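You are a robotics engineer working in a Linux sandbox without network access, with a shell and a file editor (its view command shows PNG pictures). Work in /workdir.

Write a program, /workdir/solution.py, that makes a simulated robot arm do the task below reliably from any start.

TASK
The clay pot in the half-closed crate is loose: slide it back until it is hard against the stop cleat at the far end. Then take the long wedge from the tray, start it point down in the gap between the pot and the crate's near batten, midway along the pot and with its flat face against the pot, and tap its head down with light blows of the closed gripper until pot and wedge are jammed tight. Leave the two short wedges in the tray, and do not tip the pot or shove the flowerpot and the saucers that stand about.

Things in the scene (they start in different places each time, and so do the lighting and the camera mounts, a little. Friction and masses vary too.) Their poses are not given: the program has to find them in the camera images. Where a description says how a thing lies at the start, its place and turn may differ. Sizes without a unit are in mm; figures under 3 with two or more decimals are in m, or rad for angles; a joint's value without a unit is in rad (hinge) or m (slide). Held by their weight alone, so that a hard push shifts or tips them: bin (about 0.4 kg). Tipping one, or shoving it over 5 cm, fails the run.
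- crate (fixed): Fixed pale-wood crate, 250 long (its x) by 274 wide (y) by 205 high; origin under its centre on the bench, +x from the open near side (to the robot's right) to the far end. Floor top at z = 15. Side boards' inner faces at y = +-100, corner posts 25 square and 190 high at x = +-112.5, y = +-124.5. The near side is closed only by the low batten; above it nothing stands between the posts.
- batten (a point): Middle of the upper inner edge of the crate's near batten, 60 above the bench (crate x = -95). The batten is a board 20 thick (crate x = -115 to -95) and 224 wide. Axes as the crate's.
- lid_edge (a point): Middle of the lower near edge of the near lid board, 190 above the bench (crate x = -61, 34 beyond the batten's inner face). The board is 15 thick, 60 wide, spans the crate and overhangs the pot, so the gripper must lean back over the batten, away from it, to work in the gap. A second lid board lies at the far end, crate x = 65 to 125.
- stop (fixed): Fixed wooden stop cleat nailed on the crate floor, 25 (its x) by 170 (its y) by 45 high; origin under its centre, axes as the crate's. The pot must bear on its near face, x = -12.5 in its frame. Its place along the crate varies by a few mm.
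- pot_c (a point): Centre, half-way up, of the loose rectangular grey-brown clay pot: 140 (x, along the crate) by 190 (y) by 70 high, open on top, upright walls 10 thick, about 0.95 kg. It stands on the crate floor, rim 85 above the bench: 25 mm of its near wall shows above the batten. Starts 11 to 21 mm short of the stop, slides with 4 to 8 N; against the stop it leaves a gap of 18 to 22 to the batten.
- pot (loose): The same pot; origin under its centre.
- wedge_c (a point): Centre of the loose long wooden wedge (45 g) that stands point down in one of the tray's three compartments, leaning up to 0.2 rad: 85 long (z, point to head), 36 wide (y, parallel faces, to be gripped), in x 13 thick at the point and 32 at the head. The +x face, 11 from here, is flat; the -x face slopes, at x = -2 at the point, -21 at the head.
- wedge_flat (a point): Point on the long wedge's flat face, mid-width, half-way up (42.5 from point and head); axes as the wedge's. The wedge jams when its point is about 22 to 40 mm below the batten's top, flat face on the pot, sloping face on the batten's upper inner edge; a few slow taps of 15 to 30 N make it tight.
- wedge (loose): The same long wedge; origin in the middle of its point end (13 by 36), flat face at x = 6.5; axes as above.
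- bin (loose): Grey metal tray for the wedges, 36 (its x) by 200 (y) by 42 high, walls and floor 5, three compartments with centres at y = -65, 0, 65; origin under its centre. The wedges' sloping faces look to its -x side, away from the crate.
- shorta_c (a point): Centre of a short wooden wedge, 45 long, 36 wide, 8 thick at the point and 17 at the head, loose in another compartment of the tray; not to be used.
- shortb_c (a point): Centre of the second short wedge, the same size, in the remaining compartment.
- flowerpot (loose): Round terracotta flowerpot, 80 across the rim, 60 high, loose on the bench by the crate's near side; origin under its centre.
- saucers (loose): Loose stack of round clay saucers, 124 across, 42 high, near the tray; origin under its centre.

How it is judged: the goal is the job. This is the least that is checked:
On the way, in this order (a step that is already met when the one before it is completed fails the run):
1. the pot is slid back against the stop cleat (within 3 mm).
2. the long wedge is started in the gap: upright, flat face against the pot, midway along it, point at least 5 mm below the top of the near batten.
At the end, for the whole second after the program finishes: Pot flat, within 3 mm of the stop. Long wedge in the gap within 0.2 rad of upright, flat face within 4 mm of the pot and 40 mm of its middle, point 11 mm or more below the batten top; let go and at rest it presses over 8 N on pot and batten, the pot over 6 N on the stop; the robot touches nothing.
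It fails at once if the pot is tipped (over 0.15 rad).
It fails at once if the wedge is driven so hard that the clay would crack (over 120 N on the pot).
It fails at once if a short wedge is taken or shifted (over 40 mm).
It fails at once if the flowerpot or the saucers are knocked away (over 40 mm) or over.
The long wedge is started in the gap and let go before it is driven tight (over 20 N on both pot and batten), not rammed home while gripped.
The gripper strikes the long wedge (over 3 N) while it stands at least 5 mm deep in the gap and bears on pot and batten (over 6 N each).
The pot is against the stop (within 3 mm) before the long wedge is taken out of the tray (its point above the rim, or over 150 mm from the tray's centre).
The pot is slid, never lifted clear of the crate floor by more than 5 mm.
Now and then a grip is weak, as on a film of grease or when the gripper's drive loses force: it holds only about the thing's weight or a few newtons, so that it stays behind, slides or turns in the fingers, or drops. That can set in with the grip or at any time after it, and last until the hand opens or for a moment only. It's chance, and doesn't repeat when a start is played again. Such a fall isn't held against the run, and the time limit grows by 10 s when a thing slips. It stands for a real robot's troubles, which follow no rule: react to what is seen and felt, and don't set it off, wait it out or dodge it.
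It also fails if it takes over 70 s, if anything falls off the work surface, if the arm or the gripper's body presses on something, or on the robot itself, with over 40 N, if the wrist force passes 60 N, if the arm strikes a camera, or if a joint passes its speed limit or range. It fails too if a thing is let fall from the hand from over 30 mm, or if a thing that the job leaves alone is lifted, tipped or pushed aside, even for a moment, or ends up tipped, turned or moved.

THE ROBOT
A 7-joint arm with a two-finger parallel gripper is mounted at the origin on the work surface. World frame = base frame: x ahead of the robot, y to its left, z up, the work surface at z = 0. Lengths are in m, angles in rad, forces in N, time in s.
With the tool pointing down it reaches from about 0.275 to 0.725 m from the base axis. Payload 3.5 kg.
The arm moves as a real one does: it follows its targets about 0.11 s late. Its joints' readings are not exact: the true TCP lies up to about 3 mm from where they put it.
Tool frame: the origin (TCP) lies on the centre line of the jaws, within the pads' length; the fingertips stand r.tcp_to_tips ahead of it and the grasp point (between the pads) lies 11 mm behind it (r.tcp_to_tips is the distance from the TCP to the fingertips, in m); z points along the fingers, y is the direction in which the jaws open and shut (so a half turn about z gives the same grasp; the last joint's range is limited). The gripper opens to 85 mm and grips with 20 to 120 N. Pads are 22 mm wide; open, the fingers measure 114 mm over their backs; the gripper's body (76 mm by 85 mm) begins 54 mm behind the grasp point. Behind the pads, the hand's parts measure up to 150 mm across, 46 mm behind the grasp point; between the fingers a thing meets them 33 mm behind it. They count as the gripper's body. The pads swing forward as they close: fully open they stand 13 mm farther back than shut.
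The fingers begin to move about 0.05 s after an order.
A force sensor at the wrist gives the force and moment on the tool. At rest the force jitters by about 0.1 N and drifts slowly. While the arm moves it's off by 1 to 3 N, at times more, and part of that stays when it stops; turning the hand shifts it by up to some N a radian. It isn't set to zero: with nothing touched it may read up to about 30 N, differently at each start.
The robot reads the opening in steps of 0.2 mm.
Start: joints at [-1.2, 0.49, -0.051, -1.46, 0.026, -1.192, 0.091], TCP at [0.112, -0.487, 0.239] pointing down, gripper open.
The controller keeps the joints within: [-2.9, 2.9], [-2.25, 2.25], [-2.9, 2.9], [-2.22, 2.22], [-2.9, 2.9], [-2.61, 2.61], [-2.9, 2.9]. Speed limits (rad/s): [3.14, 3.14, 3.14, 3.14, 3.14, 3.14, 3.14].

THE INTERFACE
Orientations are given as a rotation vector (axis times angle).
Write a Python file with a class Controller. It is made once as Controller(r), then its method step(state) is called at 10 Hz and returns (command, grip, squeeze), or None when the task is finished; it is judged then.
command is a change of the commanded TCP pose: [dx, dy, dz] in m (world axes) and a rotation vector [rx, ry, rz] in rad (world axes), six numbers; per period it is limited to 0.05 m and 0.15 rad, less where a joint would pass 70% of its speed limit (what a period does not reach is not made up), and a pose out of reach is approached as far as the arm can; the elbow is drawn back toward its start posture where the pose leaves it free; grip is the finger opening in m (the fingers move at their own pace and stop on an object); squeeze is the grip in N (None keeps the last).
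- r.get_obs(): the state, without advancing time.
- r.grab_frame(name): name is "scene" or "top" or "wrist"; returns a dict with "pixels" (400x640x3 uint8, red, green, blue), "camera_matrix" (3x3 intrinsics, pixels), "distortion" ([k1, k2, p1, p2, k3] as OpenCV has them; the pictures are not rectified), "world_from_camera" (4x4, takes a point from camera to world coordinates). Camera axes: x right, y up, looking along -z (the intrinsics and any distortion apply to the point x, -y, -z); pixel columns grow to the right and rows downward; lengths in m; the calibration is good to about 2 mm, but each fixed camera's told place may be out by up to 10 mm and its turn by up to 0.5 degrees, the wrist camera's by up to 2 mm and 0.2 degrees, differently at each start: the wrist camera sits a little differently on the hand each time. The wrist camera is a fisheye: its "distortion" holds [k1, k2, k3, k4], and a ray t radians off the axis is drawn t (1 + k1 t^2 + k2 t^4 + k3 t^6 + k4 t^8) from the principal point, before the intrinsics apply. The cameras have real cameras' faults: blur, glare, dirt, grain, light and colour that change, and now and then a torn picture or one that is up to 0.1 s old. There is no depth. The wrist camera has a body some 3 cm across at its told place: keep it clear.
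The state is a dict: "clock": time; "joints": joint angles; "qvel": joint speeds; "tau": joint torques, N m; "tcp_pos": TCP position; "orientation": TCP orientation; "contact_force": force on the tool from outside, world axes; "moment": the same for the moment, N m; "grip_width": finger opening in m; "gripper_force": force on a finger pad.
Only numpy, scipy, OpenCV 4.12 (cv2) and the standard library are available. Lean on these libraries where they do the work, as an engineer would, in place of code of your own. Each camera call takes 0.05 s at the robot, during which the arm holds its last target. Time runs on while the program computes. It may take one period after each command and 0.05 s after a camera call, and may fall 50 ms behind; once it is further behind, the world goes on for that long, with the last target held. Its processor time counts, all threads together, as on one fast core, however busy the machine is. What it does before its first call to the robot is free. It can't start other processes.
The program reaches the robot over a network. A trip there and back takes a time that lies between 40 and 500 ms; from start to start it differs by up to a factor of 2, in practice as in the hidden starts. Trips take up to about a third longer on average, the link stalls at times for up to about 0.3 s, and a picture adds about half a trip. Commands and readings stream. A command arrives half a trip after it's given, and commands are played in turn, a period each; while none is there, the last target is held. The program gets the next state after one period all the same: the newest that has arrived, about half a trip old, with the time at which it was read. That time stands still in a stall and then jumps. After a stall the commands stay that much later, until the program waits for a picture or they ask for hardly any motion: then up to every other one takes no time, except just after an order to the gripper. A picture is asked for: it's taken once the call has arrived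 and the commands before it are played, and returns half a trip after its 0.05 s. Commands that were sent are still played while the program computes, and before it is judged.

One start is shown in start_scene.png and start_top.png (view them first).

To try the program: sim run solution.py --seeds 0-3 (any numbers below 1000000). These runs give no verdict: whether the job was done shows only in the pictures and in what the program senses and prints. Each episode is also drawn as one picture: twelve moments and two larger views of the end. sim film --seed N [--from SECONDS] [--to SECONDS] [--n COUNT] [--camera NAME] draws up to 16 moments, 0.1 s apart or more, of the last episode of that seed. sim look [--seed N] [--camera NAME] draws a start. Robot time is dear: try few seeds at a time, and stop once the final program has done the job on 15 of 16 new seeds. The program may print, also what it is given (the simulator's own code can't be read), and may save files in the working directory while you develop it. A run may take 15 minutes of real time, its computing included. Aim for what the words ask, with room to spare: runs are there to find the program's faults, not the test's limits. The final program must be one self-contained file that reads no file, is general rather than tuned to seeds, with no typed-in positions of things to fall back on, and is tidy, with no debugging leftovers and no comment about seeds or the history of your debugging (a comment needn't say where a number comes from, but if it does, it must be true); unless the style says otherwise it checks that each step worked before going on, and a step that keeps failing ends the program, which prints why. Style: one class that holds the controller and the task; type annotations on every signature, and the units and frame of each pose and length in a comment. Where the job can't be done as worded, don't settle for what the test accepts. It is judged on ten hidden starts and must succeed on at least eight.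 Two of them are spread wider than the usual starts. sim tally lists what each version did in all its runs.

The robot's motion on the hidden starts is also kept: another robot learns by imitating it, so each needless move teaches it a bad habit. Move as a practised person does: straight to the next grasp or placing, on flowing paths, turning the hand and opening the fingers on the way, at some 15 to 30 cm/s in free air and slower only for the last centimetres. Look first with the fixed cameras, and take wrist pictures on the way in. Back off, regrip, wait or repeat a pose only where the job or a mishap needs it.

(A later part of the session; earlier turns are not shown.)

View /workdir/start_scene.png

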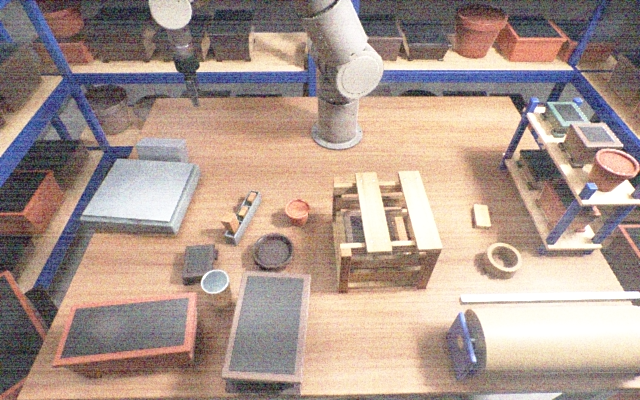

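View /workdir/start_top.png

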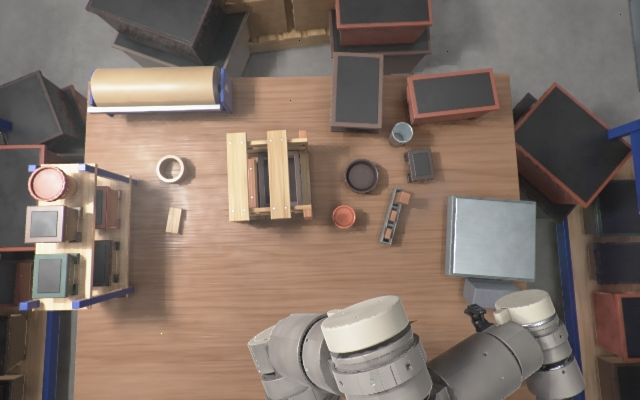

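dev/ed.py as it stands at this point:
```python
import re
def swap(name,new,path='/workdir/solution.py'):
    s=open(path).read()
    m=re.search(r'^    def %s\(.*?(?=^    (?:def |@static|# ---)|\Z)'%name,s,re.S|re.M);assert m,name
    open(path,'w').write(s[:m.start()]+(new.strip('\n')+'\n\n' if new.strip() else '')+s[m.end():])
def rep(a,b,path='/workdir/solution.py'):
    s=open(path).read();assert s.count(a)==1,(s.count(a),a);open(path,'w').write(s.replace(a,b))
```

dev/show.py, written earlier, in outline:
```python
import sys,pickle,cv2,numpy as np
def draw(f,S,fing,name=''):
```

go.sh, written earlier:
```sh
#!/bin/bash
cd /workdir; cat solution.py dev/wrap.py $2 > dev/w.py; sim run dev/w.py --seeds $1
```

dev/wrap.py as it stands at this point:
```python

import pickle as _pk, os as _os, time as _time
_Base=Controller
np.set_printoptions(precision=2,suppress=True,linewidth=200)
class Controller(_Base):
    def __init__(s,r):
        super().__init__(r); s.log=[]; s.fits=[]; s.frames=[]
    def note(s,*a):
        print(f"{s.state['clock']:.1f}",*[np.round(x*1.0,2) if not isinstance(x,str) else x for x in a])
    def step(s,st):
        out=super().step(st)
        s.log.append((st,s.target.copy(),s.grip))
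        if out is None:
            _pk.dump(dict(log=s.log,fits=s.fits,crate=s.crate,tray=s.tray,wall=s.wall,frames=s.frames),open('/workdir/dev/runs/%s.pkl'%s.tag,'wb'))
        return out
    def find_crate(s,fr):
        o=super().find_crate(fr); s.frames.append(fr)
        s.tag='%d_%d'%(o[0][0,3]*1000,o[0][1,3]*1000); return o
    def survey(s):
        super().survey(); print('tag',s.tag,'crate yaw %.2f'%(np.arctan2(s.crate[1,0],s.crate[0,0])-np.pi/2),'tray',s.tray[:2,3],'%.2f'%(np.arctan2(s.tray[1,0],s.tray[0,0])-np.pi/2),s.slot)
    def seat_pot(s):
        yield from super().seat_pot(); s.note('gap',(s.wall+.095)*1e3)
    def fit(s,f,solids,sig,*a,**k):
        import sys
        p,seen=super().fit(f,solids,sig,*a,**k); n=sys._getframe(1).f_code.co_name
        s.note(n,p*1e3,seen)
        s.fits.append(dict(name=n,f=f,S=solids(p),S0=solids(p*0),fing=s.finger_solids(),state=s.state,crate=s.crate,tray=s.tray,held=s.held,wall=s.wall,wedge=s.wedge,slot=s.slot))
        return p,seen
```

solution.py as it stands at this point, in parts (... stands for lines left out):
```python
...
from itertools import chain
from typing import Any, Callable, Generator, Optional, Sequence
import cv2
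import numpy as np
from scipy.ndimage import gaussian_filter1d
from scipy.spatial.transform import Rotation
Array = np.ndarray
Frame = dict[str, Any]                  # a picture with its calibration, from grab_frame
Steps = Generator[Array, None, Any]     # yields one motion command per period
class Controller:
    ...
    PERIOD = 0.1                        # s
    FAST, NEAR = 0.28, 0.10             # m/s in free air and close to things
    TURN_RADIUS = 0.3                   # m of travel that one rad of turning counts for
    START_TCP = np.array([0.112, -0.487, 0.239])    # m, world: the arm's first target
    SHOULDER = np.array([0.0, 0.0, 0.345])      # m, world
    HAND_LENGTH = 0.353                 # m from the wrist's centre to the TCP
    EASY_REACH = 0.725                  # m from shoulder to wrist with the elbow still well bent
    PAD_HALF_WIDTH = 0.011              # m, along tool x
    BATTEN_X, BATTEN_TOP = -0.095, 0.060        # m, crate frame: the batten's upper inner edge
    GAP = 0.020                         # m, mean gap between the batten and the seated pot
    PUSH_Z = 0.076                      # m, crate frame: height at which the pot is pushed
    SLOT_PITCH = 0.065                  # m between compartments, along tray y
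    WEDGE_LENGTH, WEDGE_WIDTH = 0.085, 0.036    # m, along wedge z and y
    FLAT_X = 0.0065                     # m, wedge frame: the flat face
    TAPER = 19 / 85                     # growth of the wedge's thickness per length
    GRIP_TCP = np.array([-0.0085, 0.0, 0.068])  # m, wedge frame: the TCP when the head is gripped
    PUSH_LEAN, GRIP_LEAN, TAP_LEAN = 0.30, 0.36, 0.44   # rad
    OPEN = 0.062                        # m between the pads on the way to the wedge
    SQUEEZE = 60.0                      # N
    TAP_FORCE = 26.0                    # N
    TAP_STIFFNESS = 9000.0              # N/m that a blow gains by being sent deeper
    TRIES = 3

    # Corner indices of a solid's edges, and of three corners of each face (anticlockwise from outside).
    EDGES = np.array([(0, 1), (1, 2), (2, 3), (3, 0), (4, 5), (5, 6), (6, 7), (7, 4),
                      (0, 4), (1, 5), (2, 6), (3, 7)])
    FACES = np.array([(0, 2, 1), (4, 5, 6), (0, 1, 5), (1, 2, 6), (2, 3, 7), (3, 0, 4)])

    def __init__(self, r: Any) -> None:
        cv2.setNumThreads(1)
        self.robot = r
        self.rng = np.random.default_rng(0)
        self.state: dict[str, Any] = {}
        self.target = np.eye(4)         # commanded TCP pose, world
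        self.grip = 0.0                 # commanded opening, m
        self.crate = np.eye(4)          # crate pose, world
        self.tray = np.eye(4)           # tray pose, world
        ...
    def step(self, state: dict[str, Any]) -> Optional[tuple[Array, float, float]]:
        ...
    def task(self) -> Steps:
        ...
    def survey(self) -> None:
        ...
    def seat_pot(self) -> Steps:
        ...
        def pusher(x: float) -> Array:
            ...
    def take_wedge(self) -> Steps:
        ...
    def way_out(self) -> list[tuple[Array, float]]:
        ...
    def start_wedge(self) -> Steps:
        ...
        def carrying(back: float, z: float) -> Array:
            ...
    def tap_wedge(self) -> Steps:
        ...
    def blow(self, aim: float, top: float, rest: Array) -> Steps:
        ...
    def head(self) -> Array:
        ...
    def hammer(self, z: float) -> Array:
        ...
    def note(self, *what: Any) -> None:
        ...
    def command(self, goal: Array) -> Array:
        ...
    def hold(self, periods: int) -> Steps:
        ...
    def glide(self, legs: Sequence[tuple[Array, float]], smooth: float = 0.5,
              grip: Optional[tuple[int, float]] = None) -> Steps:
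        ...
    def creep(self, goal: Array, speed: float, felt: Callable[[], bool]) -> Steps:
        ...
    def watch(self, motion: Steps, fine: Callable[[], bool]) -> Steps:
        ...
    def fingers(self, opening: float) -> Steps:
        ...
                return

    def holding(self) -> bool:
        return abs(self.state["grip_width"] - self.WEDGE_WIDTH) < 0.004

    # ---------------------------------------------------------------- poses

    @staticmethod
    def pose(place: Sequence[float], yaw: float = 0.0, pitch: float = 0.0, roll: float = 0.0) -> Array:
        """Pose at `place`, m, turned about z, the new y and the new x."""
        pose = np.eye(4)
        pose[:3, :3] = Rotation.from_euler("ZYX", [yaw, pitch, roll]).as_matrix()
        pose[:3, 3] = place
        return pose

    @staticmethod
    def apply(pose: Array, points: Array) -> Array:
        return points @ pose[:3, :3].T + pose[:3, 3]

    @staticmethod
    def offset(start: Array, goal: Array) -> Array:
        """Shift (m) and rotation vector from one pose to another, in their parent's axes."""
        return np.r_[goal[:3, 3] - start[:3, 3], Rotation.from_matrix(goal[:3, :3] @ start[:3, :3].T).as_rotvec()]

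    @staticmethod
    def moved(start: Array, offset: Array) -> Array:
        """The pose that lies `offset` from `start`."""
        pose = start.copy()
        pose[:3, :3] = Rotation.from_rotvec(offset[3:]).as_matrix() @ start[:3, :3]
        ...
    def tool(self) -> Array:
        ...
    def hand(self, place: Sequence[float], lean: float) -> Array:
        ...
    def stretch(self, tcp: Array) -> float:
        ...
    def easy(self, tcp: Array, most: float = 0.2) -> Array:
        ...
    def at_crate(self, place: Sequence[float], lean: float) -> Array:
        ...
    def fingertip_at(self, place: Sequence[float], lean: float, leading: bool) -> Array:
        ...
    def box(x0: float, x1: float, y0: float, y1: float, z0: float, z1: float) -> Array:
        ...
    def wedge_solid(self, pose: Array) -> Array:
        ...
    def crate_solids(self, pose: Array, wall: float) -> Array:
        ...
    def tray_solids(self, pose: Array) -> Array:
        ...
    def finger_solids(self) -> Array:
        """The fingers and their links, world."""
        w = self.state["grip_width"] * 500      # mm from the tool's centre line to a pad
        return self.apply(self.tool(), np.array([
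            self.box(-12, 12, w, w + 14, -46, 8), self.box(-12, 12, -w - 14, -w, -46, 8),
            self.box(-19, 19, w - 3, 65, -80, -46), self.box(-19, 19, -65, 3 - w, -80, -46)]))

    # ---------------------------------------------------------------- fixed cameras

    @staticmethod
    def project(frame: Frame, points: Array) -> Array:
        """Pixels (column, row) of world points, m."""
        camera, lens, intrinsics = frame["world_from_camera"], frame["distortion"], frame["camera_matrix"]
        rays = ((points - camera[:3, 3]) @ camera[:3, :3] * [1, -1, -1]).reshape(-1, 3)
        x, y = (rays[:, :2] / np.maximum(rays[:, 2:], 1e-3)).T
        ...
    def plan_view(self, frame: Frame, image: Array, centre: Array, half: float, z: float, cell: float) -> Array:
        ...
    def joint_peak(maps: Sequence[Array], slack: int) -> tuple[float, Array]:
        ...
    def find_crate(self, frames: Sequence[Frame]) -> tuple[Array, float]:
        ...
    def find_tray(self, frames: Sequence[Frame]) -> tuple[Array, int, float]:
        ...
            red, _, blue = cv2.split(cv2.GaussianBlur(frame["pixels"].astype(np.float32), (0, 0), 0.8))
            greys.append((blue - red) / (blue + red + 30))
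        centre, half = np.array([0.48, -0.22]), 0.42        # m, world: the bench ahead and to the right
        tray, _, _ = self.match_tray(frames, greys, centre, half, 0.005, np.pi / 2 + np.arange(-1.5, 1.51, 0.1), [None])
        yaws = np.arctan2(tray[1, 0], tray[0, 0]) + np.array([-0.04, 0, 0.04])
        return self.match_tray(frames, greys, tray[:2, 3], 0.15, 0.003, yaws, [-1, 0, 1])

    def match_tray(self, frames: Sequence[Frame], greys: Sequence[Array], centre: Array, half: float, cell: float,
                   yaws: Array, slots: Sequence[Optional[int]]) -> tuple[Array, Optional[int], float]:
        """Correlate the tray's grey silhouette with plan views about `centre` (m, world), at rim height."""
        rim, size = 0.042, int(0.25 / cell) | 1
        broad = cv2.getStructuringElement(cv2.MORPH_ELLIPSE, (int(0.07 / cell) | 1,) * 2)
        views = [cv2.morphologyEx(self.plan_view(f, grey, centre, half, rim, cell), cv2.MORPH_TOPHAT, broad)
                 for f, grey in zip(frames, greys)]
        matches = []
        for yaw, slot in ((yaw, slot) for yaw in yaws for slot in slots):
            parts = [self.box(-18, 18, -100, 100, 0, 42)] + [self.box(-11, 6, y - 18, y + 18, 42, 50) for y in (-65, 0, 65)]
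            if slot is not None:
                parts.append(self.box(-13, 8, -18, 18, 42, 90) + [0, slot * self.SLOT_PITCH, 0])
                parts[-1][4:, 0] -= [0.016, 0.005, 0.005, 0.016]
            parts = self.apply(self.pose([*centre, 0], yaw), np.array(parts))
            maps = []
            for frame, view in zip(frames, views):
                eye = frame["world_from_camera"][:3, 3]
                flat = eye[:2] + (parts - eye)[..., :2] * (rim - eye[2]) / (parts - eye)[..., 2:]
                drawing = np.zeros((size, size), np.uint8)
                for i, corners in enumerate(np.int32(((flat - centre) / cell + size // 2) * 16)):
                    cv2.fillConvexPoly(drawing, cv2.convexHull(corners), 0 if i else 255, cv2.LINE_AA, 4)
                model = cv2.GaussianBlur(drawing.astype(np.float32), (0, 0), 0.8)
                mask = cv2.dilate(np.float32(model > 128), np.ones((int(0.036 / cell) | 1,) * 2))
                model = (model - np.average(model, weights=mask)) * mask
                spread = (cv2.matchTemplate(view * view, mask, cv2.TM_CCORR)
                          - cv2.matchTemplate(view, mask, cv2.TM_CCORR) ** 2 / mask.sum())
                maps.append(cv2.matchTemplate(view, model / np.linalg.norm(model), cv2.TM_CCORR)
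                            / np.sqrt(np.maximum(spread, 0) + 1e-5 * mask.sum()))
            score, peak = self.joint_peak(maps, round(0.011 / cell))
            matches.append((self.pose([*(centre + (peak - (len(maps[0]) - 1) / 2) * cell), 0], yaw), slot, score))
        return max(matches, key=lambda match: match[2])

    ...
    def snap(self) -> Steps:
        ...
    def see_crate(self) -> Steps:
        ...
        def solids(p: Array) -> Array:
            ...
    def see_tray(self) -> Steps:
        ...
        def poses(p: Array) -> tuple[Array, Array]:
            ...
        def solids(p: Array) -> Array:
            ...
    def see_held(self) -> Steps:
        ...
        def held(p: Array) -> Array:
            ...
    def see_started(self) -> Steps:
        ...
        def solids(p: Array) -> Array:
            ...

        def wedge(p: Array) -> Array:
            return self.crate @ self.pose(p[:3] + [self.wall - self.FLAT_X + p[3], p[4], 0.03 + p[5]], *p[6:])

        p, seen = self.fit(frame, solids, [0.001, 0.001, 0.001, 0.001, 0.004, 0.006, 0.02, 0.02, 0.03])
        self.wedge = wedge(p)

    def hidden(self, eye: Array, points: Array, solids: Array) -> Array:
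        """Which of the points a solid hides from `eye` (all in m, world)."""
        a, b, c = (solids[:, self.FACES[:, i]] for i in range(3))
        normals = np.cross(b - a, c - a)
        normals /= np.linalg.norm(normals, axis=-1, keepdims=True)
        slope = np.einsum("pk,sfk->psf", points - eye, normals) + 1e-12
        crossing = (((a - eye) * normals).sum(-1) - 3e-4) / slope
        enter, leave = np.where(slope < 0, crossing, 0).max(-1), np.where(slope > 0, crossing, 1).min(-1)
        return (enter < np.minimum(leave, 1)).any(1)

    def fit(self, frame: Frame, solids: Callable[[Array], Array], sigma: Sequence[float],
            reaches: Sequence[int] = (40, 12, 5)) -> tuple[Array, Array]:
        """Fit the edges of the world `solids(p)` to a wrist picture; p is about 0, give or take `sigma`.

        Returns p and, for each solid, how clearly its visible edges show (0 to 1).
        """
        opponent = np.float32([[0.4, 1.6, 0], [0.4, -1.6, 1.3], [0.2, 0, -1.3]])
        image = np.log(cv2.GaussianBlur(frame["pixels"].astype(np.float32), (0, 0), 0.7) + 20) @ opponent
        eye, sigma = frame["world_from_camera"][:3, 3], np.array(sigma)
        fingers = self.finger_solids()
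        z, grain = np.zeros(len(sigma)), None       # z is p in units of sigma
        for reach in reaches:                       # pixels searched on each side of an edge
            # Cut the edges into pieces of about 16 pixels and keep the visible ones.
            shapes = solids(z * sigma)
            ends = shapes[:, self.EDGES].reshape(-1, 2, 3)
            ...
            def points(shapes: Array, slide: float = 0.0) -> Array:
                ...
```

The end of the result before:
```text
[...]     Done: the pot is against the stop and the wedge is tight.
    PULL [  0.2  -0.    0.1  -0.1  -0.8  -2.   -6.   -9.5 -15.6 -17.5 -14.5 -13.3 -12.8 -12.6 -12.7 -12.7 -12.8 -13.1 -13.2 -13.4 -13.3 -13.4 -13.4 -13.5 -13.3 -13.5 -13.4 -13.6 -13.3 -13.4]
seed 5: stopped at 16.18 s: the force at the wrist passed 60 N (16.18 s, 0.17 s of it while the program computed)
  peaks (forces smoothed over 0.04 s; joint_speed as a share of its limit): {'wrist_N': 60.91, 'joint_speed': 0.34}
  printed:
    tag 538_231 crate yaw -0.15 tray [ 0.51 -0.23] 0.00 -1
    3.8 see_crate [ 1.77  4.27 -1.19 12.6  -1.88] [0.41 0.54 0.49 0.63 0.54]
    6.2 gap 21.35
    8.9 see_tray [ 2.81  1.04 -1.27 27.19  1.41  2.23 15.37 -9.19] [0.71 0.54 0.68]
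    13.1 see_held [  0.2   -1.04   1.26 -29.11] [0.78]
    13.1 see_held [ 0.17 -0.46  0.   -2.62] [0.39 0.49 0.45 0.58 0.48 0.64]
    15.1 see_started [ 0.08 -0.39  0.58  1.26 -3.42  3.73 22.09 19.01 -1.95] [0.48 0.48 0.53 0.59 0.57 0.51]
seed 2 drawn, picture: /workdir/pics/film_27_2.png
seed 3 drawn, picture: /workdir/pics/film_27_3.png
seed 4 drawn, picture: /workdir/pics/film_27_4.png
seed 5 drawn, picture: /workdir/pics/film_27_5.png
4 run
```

```bash
cd /workdir; ls dev/runs; sim film --seed 5 --from 13 --to 16.2 --n 16 --camera wrist
```

```text
500_57.pkl
518_101.pkl
563_122.pkl
672_78.pkl
picture: /workdir/pics/part_0_5.png
```

View /workdir/pics/part_0_5.png

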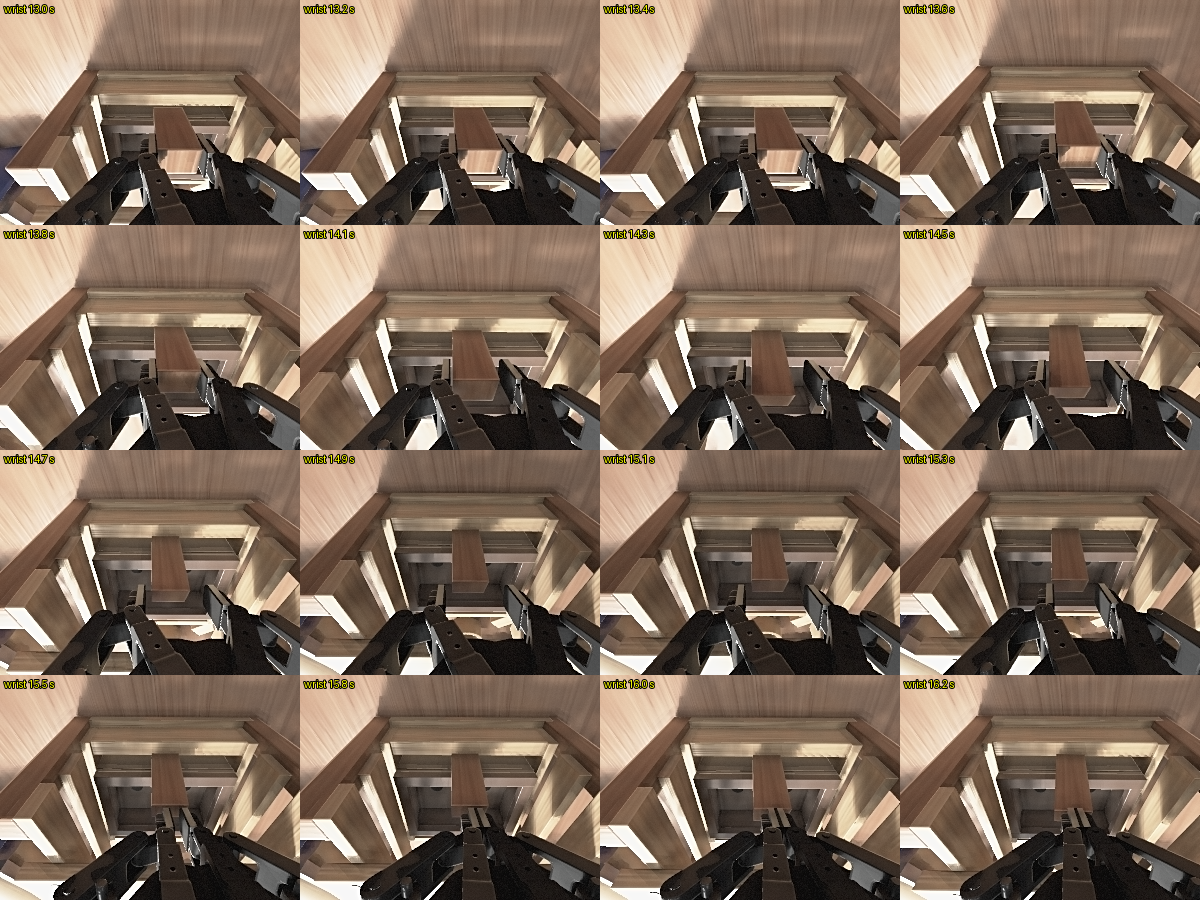

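```bash
cd /workdir/dev; python3 - <<'E'
from ed import *
rep('''        if out is None:
            _pk''','''        if out is not None and len(s.log)%5==0: _pk.dump(s.log[-60:],open('/workdir/dev/runs/%s.tail'%s.tag,'wb'))
        if out is None:
            _pk''','wrap.py')
E
mkdir -p drops; cat > drop.py <<'E'

_B2=Controller
class Controller(_B2):
    def task(s):
        s.target=s.tool(); s.survey(); s.grip=.062
        yield from s.take_wedge()
        pics=[]
        carrying=lambda b,z: s.crate@s.pose([s.wall-s.FLAT_X-b,0,z])@np.linalg.inv(s.held)
        lift,high=(s.wedge@s.pose([0,0,z])@np.linalg.inv(s.held) for z in (.06,.095))
        t0=s.target
        cmds=list(s.glide([(lift,.15),(s.easy(high),.2),(s.easy(carrying(.03,.092)),s.FAST)]));s.target=t0
        frac={538:.55,572:.35,604:.7,586:.9,483:.45,489:.62,510:1.1,628:.8}
        fr=frac[min(frac,key=lambda k:abs(k-s.crate[0,3]*1e3))];k=int(fr*len(cmds))
        for i,c in enumerate(cmds+[np.zeros(6)]*8):
            if i==k: s.grip=.039
            if i==k+2: s.grip=0
            if s.state['grip_width']<.03: break
            s.target=s.moved(s.target,c); yield c
        p=s.tool()[:3,3];print('frac',fr,'lost at',p,np.linalg.solve(s.crate,np.r_[p,1]))
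        s.grip=.085
        yaw=np.arctan2(s.crate[1,0],s.crate[0,0])
        for d,z in ((0,.24),(-.06,.22)):
            q=s.pose([p[0],p[1],0],yaw)@s.hand([d,0,z],0.)
            if np.linalg.solve(s.crate,q[:,3])[0]>-.15: q=s.at_crate([-.15+d,0,z-.05],.3)
            yield from s.glide([(s.easy(q),.2)])
            f=yield from s.snap(); pics.append((f,s.state))
        _pk.dump(dict(pics=pics,crate=s.crate,tray=s.tray,slot=s.slot,p=p,frames=s.frames,fits=s.fits),open('/workdir/dev/drops/%s.pkl'%s.tag,'wb'))
E
./go.sh 5-12 dev/drop.py | grep -E "seed|frac|tag|Err|Stop"; python3 - <<'E'
from show import *
import glob
ims=[]
for f in sorted(glob.glob('drops/*')):
    d=pickle.load(open(f,'rb'));im=d['pics'][0][0]['pixels'][...,::-1].copy();cv2.putText(im,f,(5,18),0,.6,(0,255,255),2);ims.append(im)
sheet(ims)
E
```

View /workdir/dev/z.png

```text
seed 5: ran (10.26 s, 0.12 s of it while the program computed)
    tag 538_231 crate yaw -0.15 tray [ 0.51 -0.23] 0.00 -1
    frac 0.55 lost at [ 0.54 -0.04  0.17] [-0.27 -0.05  0.17  1.  ]
seed 6: ran (9.46 s, 0.12 s of it while the program computed)
    tag 568_123 crate yaw -0.10 tray [ 0.61 -0.29] -0.30 0
    frac 0.35 lost at [ 0.6  -0.28  0.17] [-0.4  -0.07  0.17  1.  ]
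seed 7: ran (10.13 s, 0.12 s of it while the program computed)
    tag 602_211 crate yaw -0.20 tray [ 0.51 -0.2 ] -0.76 -1
    frac 0.7 lost at [0.57 0.01 0.17] [-0.2  -0.01  0.17  1.  ]
seed 8: ran (10.26 s, 0.12 s of it while the program computed)
    tag 586_137 crate yaw -0.25 tray [ 0.55 -0.25] -0.26 0
    frac 0.9 lost at [0.56 0.02 0.16] [-0.12 -0.    0.16  1.  ]
seed 9: ran (9.15 s, 0.12 s of it while the program computed)
    tag 487_56 crate yaw -0.05 tray [ 0.59 -0.24] -0.56 1
    frac 0.62 lost at [ 0.52 -0.22  0.12] [-0.28 -0.05  0.12  1.  ]
seed 10: ran (9.92 s, 0.12 s of it while the program computed)
    tag 482_224 crate yaw -0.10 tray [ 0.52 -0.38] -0.26 0
    frac 0.45 lost at [ 0.5  -0.2   0.17] [-0.42 -0.06  0.17  1.  ]
seed 11: ran (10.07 s, 0.12 s of it while the program computed)
    tag 509_55 crate yaw -0.30 tray [ 0.47 -0.17] -0.30 0
    frac 1.1 lost at [ 0.47 -0.06  0.16] [-0.12 -0.    0.16  1.  ]
seed 12: ran (10.25 s, 0.12 s of it while the program computed)
    tag 629_214 crate yaw -0.20 tray [ 0.39 -0.24] -0.06 0
    frac 0.8 lost at [0.59 0.07 0.16] [-0.15  0.01  0.16  1.  ]
seed 5 drawn, picture: /workdir/pics/film_35_5.png
seed 6 drawn, picture: /workdir/pics/film_35_6.png
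seed 7 drawn, picture: /workdir/pics/film_35_7.png
seed 8 drawn, picture: /workdir/pics/film_35_8.png
seed 9 drawn, picture: /workdir/pics/film_35_9.png
seed 10 drawn, picture: /workdir/pics/film_35_10.png
seed 11 drawn, picture: /workdir/pics/film_35_11.png
seed 12 drawn, picture: /workdir/pics/film_35_12.png
```

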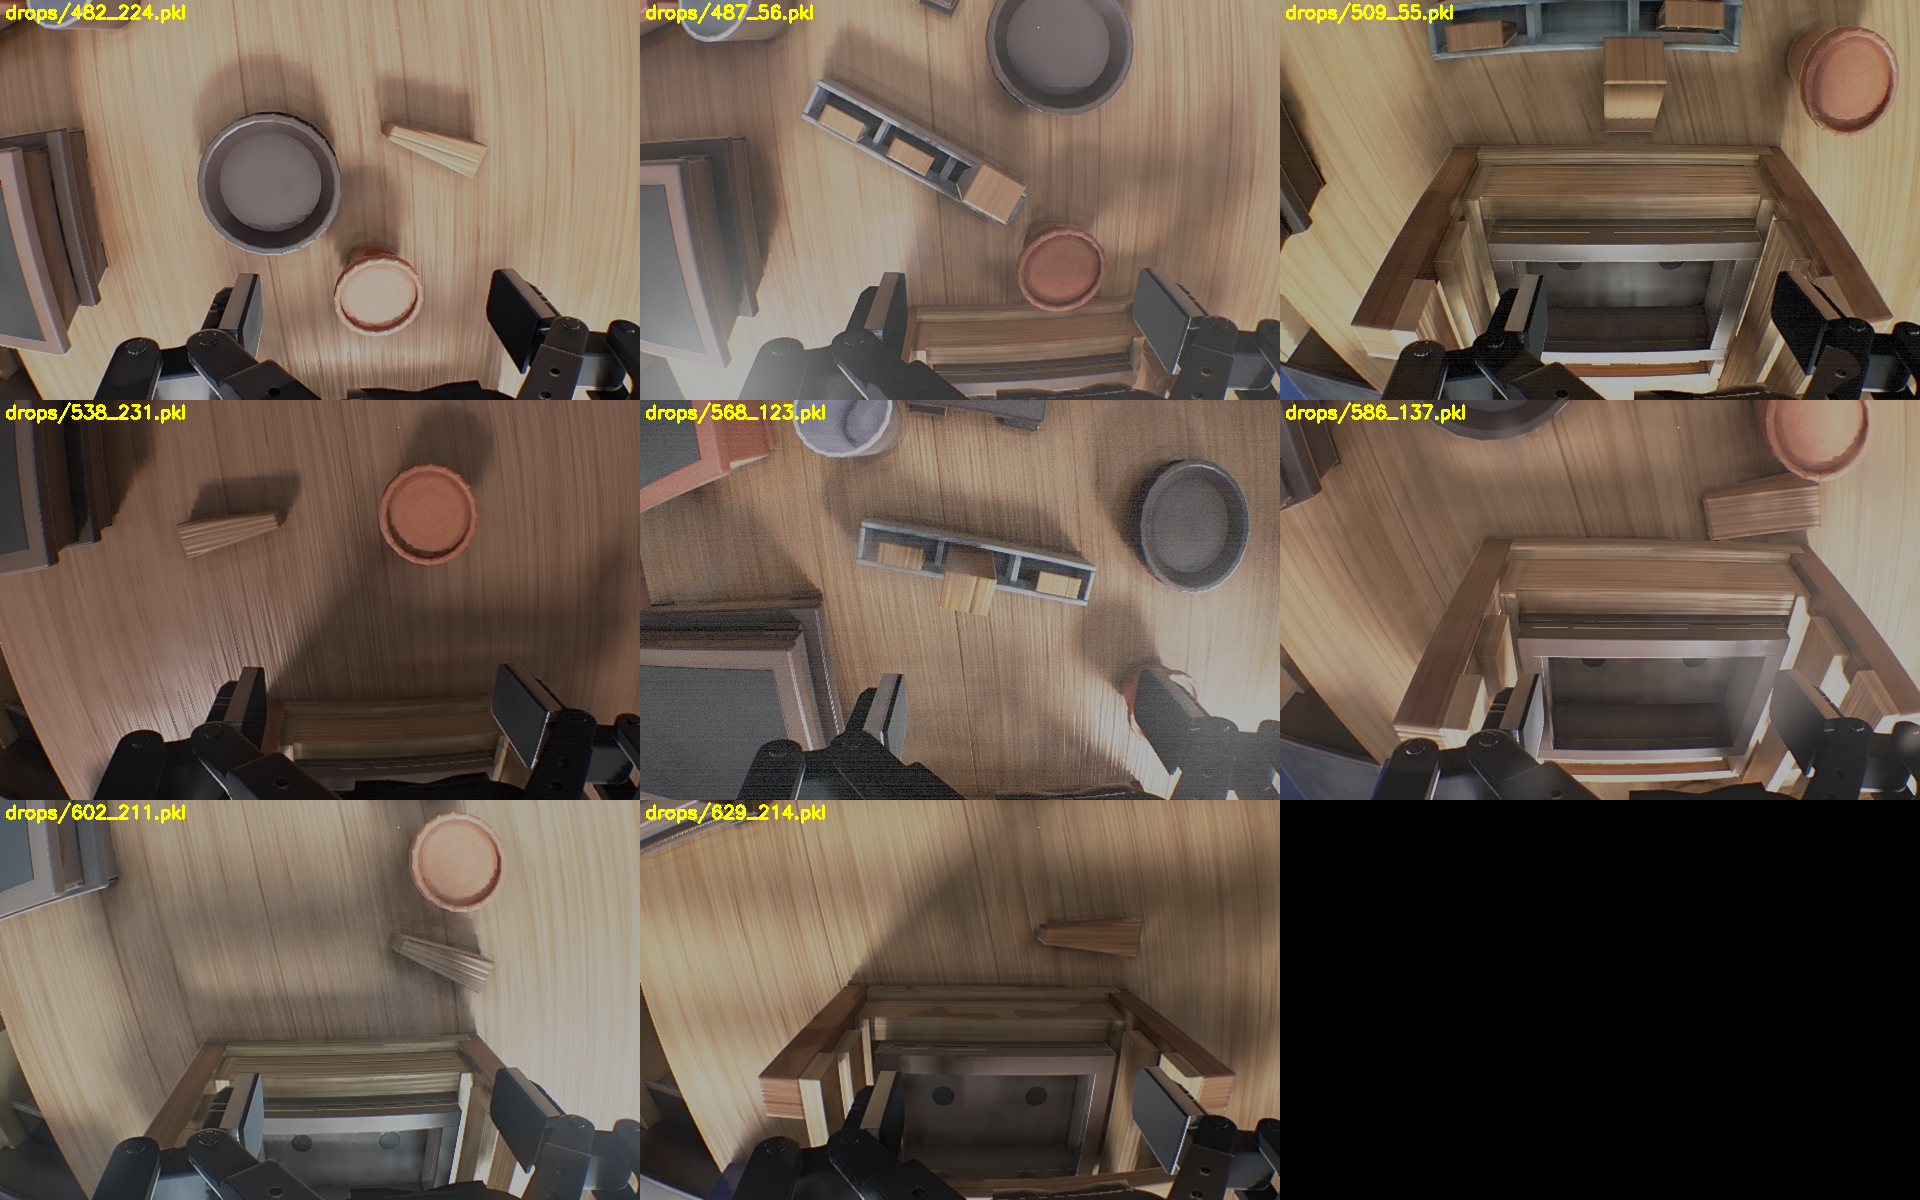

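```bash
cd /workdir/dev; cat > p2.py <<'E'
from ed import *
rep('''    def hidden(self''','''    def search(self, frame: Frame, around: Optional[Array]) -> tuple[Array, float]:
        """World pose and score of the best match to the long wedge in a wrist picture.

        It is sought by the gap, in the tray and, if `around` (m, world) is given, on the bench about there.
        """
        view = self.edge_maps(frame), self.depth_map(frame)
        uniform = self.rng.uniform
        loose, flat = np.array([0.004, 0.004, 0.004, 0.1, 0.1, 0.1]), np.array([0.004, 0.004, 0, 0, 0, 0.1])

        def upright(parent: Array, n: int, low: Sequence[float], high: Sequence[float]) -> Array:
            """n world poses between bounds on x, y, z, yaw, pitch and roll in the parent's frame."""
            drawn = uniform(low, high, (n, 6))
            return parent @ self.poses(drawn[:, :3], Rotation.from_euler("ZYX", drawn[:, 3:]))

        y = np.linalg.solve(self.crate, self.wedge[:, 3])[1].clip(-0.05, 0.05)
        families = [(np.r_[upright(self.crate, 2000, [-0.090, y - 0.01, 0.018, -0.05, -0.1, -0.1],
                                   [-0.078, y + 0.01, 0.05, 0.05, 0.1, 0.1]),
                           upright(self.crate, 8000, [-0.115, y - 0.02, 0.03, -0.2, -0.4, -0.3],
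                                   [-0.080, y + 0.02, 0.07, 0.2, 1.1, 0.3])], loose)]
        if around is not None:
            slot = self.tray @ self.pose([0, self.slot * self.SLOT_PITCH, 0])
            families += [(upright(slot @ self.pose([0, 0, 0], yaw), 3000, [-0.008, -0.012, 0.005, -0.15, -0.15, -0.05],
                                  [0.008, 0.012, 0.009, 0.15, 0.35, 0.05]), loose / 2) for yaw in (0, np.pi)]
            slope = np.arctan(self.TAPER)
            resting = np.array([self.pose([0, 0, self.FLAT_X], pitch=np.pi / 2),
                                self.pose([0, 0, self.FLAT_X * np.cos(slope)], pitch=slope - np.pi / 2),
                                self.pose([0, 0, self.WEDGE_WIDTH / 2], roll=np.pi / 2),
                                self.pose([0, 0, self.WEDGE_WIDTH / 2], roll=-np.pi / 2),
                                self.pose([0, 0, self.WEDGE_LENGTH], roll=np.pi)])
            lying = upright(self.pose([*around[:2], 0]), 120000, [-0.2, -0.2, 0, -np.pi, 0, 0], [0.2, 0.2, 0, np.pi, 0, 0])
            families.append((lying @ resting[self.rng.integers(len(resting), size=len(lying))], flat))
        return max((self.climb(frame, view, poses, spread) for poses, spread in families), key=lambda match: match[1])

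    def climb(self, frame: Frame, view: tuple[Array, Array], poses: Array, spread: Array) -> tuple[Array, float]:
        """Improve the best of many world poses of the wedge by random steps of `spread` (m and rad, world)."""
        maps, depth = view
        scores = np.concatenate([self.wedge_scores(frame, maps[0], depth, poses[i:i + 10000])
                                 for i in range(0, len(poses), 10000)])
        kept = min(len(poses) // 80, 800)
        for i in range(9):
            poses = poses[np.argsort(-scores)[:max(int(kept * 0.65 ** i), 4)]]
            steps = self.rng.normal(size=(len(poses), min(8 + 6 * i, 40), 6)) * spread * 0.78 ** i
            steps[:, 0] = 0
            middle = (poses @ [0, 0, self.WEDGE_LENGTH / 2, 1])[:, None, :3]
            moves = self.poses(steps[..., :3].reshape(-1, 3), Rotation.from_rotvec(steps[..., 3:].reshape(-1, 3)))
            moves = moves.reshape(len(poses), -1, 4, 4)
            moves[..., :3, 3] += middle - (moves[..., :3, :3] @ middle[..., None])[..., 0]
            tries = moves @ poses[:, None]
            scores = self.wedge_scores(frame, maps[i // 3], depth, tries.reshape(-1, 4, 4)).reshape(len(poses), -1)
            poses, scores = tries[np.arange(len(poses)), scores.argmax(1)], scores.max(1)
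        return poses[scores.argmax()], float(scores.max())

    def wedge_scores(self, frame: Frame, edges: Array, depth: Array, poses: Array) -> Array:
        """For each world pose, how far the contrast along the wedge's visible edges is above the ordinary."""
        solid, eye = self.wedge_solid(np.eye(4))[0], frame["world_from_camera"][:3, 3]
        corners = solid @ poses[:, :3, :3].transpose(0, 2, 1) + poses[:, None, :3, 3]
        a, b, c = solid[self.FACES.T]
        normals = np.cross(b - a, c - a)
        facing = ((eye - poses[:, None, :3, 3]) @ poses[:, :3, :3])[:, 0] @ normals.T > (a * normals).sum(1)
        spots = np.dstack([self.project(frame, corners), np.linalg.norm(corners - eye, axis=-1)]).astype(np.float32)
        first, run = spots[:, self.EDGES[:, 0]], spots[:, self.EDGES[:, 1]] - spots[:, self.EDGES[:, 0]]
        bins = np.int32(np.round(np.arctan2(run[..., 1], run[..., 0]) / np.pi * len(edges))) % len(edges)
        weights = facing[:, self.EDGE_FACES].any(2) * np.sqrt(np.hypot(run[..., 0], run[..., 1]))
        total = np.zeros(bins.shape, np.float32)
        for share in (0.14, 0.38, 0.62, 0.86):
            column, row, distance = np.moveaxis(first + share * run, -1, 0)
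            column = np.int32(column.clip(0, depth.shape[1] - 1) + 0.5)
            row = np.int32(row.clip(0, depth.shape[0] - 1) + 0.5)
            total += edges[bins, row, column] * (distance < depth[row, column] + 0.008)
        return (total * weights).sum(1) / weights.sum(1).clip(1) / 4

    def colours(self, frame: Frame) -> Array:
        """The picture as log brightness and two colour differences."""
        opponent = np.float32([[0.4, 0.4, 0.2], [1.6, -1.6, 0], [0, 1.3, -1.3]])
        return cv2.transform(np.log(cv2.GaussianBlur(frame["pixels"].astype(np.float32), (0, 0), 0.7) + 20), opponent)

    def edge_maps(self, frame: Frame) -> Array:
        """Edge contrast above the ordinary, indexed by sharpness (3), edge direction (12), row and column."""
        image = self.colours(frame)
        gx, gy = cv2.Sobel(image, -1, 1, 0, scale=0.25), cv2.Sobel(image, -1, 0, 1, scale=0.25)
        contrasts = []
        for angle in np.arange(12) * np.pi / 12:
            line = np.zeros((9, 9), np.float32)
            for t in np.arange(-4, 5, 1):
                line[round(4 + t * np.sin(angle)), round(4 + t * np.cos(angle))] += 1 / 9
            slope = cv2.filter2D(cv2.addWeighted(gy, np.cos(angle), gx, -np.sin(angle), 0), -1, line)
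            contrasts.append(cv2.sqrt(cv2.transform(slope * slope, np.ones((1, 3)))))
        grain = 3 * np.median(np.array(contrasts)[:, ::8, ::8]) + 0.01
        maps = np.empty((3, 12, *image.shape[:2]), np.float32)
        for i, contrast in enumerate(contrasts):
            contrast /= contrast + np.float32(grain)
            contrast -= 0.5 * cv2.blur(contrast, (21, 21)) + 0.15
            maps[0, i] = cv2.blur(cv2.dilate(contrast, np.ones((5, 5))), (7, 7))
            maps[1, i] = cv2.blur(cv2.dilate(contrast, np.ones((3, 3))), (3, 3))
            maps[2, i] = contrast
        return maps

    def depth_map(self, frame: Frame) -> Array:
        """Distance, m, from the wrist camera to the known things at each pixel; 0 on the fingers and the border."""
        camera, (rows, columns) = frame["world_from_camera"], frame["pixels"].shape[:2]
        pixels = np.dstack(np.meshgrid(np.arange(2.0, columns, 5), np.arange(2.0, rows, 5)))
        flat = cv2.fisheye.undistortPoints(pixels.reshape(-1, 1, 2), frame["camera_matrix"], frame["distortion"])[:, 0]
        rays = np.c_[flat, np.ones(len(flat))] * [1, -1, -1] @ camera[:3, :3].T
        rays /= np.linalg.norm(rays, axis=1, keepdims=True)
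        depth = np.ones(len(rays))
        for z in np.arange(0, min(0.21, camera[2, 3]), 0.004):
            distance = (z - camera[2, 3]) / np.minimum(rays[:, 2], -0.05)
            hit = self.height(self.relief, camera[:3, 3] + rays * distance[:, None]) >= z
            depth[hit] = distance[hit]
        depth[self.hidden(camera[:3, 3], camera[:3, 3] + rays * 0.3, self.finger_solids())] = 0
        depth = cv2.resize(cv2.dilate(depth.reshape(pixels.shape[:2]), np.ones((3, 3))), (columns, rows),
                           interpolation=cv2.INTER_NEAREST)
        depth[[0, -1]] = depth[:, [0, -1]] = 0
        return depth

    def hidden(self''')
rep('''        opponent = np.float32([[0.4, 1.6, 0], [0.4, -1.6, 1.3], [0.2, 0, -1.3]])
        image = np.log(cv2.GaussianBlur(frame["pixels"].astype(np.float32), (0, 0), 0.7) + 20) @ opponent
''','''        image = self.colours(frame)
''')
rep('''(3, 0, 4)])
''','''(3, 0, 4)])
    EDGE_FACES = np.array([(0, 2), (0, 3), (0, 4), (0, 5), (1, 2), (1, 3), (1, 4), (1, 5),
                           (2, 5), (2, 3), (3, 4), (4, 5)])     # the two faces that meet in each edge
    MAP_CORNER, MAP_CELL = np.array([0.0, -0.8]), 0.002         # m, world: the height map's corner and cell
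''')
rep('''    @staticmethod
    def apply(''','''    @staticmethod
    def poses(places: Array, turns: Rotation) -> Array:
        """A stack of poses from places, m, and rotations."""
        poses = np.tile(np.eye(4), (len(places), 1, 1))
        poses[:, :3, :3], poses[:, :3, 3] = turns.as_matrix(), places
        return poses

    @staticmethod
    def apply(''')
rep('''    # ---------------------------------------------------------------- fixed cameras
''','''    def map_things(self) -> Array:
        """Height map, m, of the crate, the tray, the flowerpot and the saucers; rows along world y."""
        shorts = [self.box(-12, 8, y - 24, y + 24, 0, 51) for y in (-65, 0, 65) if y != 65 * self.slot]
        tray = [self.box(-18, 18, y - 2.5, y + 2.5, 0, 42) for y in (-97.5, -32.5, 32.5, 97.5)]
        crate = [self.box(-115, 125, 100, 112, 0, 190), self.box(-115, 125, -112, -100, 0, 190),
                 self.box(-61, 125, -137, 137, 0, 205)]
        solids = np.r_[self.tray_solids(self.tray), self.apply(self.tray, np.array(shorts + tray)),
                       self.crate_solids(self.crate, self.wall), self.apply(self.crate, np.array(crate))]
        relief = np.zeros((800, 520), np.float32)
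        for centre, radius, top in self.discs:
            cv2.circle(relief, np.int32((centre - self.MAP_CORNER) / self.MAP_CELL + 0.5), round(radius / self.MAP_CELL), top, -1)
        for solid in sorted(solids, key=lambda solid: solid[4, 2]):
            cv2.fillConvexPoly(relief, np.int32((solid[4:, :2] - self.MAP_CORNER) / self.MAP_CELL + 0.5), solid[4, 2])
        return relief

    def height(self, relief: Array, points: Array) -> Array:
        """A height map's values, m, under world points."""
        cells = np.int32((points[..., :2] - self.MAP_CORNER) / self.MAP_CELL + 0.5)
        return relief[cells[..., 1].clip(0, relief.shape[0] - 1), cells[..., 0].clip(0, relief.shape[1] - 1)]

    # ---------------------------------------------------------------- fixed cameras
''')
rep('''    def match_tray(''','''    def find_discs(self, frames: Sequence[Frame]) -> list[tuple[Array, float, float]]:
        """The flowerpot (red) and the saucers (dark): centre (world x, y), radius and height, m."""
        centre, half, cell = (self.crate[:2, 3] + self.tray[:2, 3]) / 2, 0.32, 0.004
        discs = []
        for radius, top, weights in ((0.040, 0.060, [0, 1, 0]), (0.062, 0.042, [-1, 0, 0])):
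            ticks = np.arange(-20, 21) * cell
            x, y = np.meshgrid(ticks, ticks)
            ring = np.exp(-((np.hypot(x, y) - radius) / 0.003) ** 2)
            ring /= -ring.sum() * radius
            maps = []
            for frame in frames:
                view = self.plan_view(frame, self.colours(frame) @ np.float32(weights), centre, half, top, cell)
                gx, gy = cv2.Sobel(view, -1, 1, 0), cv2.Sobel(view, -1, 0, 1)
                norm = cv2.magnitude(gx, gy)
                norm += 2 * np.median(norm)
                maps.append(cv2.filter2D(gx / norm, -1, ring * x) + cv2.filter2D(gy / norm, -1, ring * y))
            discs.append((centre - half + self.joint_peak(maps, 3)[1] * cell, radius, top))
        return discs

    def match_tray(''')
E
python3 p2.py; cat > t2.py <<'E'
from show import *
import glob,time
from scipy.spatial.transform import Rotation
ims=[]
for fn in sorted(glob.glob('drops/*')):
    d=pickle.load(open(fn,'rb'));c.crate,c.tray,c.slot=d['crate'],d['tray'],d['slot'];c.wall=-.09
    c.discs=c.find_discs(d['frames'][0]);c.relief=c.map_things();c.wedge=c.crate.copy()
    for k,(f,st) in enumerate(d['pics']):
        c.state=st;t=time.time();W,s=c.search(f,d['p']);t1=time.time();W2,s2=c.search(f,None)
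        print(fn,k,'%.3f %.3f'%(s,s2),W[:3,3]*1e3,W[2,:3]*100,'%.2f %.2f'%(t1-t,time.time()-t1))
        if k==int(sys.argv[1]):
            im=draw(f,c.wedge_solid(W),c.finger_solids(),fn)
            for ce,r,z in c.discs:
                a=np.linspace(0,6.28,30)
                for u in c.project(f,np.c_[ce[0]+r*np.cos(a),ce[1]+r*np.sin(a),a*0+z]): cv2.circle(im,np.int32(u),1,(255,0,0),-1)
            ims.append(im)
sheet(ims)
E
OMP_NUM_THREADS=1 python3 t2.py 0
```

View /workdir/dev/z.png

```text
drops/482_224.pkl 0 0.351 0.000 [ 460.1 -228.5   18. ] [   0. -100.    0.] 0.87 0.11
drops/482_224.pkl 1 0.355 0.000 [ 460.1 -228.    18. ] [   0. -100.    0.] 0.86 0.12
drops/487_56.pkl 0 0.426 0.283 [ 529.2 -201.3    0.4] [ 9.9 -1.7 99.5] 0.85 0.12
drops/487_56.pkl 1 0.430 0.232 [ 529.1 -202.6    8.8] [12.2  0.2 99.2] 0.88 0.14
drops/509_55.pkl 0 0.243 0.350 [465.1 -98.2  85. ] [   0.    0. -100.] 0.88 0.14
drops/509_55.pkl 1 0.306 0.249 [ 490.6 -152.4    7.6] [-38.8   1.7  92.2] 0.83 0.13
drops/538_231.pkl 0 0.319 0.262 [596.2 -91.9  18. ] [  0. 100.   0.] 0.85 0.12
drops/538_231.pkl 1 0.284 0.278 [ 563.7 -217.    85. ] [   0.    0. -100.] 0.83 0.12
drops/568_123.pkl 0 0.322 0.000 [ 608.9 -289.9   10.7] [-28.4   1.8  95.9] 0.82 0.12
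drops/568_123.pkl 1 0.354 0.000 [ 607.3 -280.9    5.5] [13.   7.7 98.8] 0.84 0.12
drops/586_137.pkl 0 0.286 0.222 [494.3  12.9   6.3] [97.6  0.  21.8] 0.83 0.14
drops/586_137.pkl 1 0.317 0.237 [494.4  14.2   6.5] [-100.    0.    0.] 0.89 0.16
drops/602_211.pkl 0 0.300 0.259 [522.3   0.5  18. ] [   0. -100.    0.] 0.86 0.13
drops/602_211.pkl 1 0.292 0.289 [575.8 131.4  55.4] [ 46.8 -41.7  78. ] 0.87 0.13
drops/629_214.pkl 0 0.298 0.196 [534.   50.1  18. ] [   0. -100.    0.] 0.90 0.13
drops/629_214.pkl 1 0.315 0.284 [533.4  48.3  18. ] [   0. -100.    0.] 0.89 0.13
```

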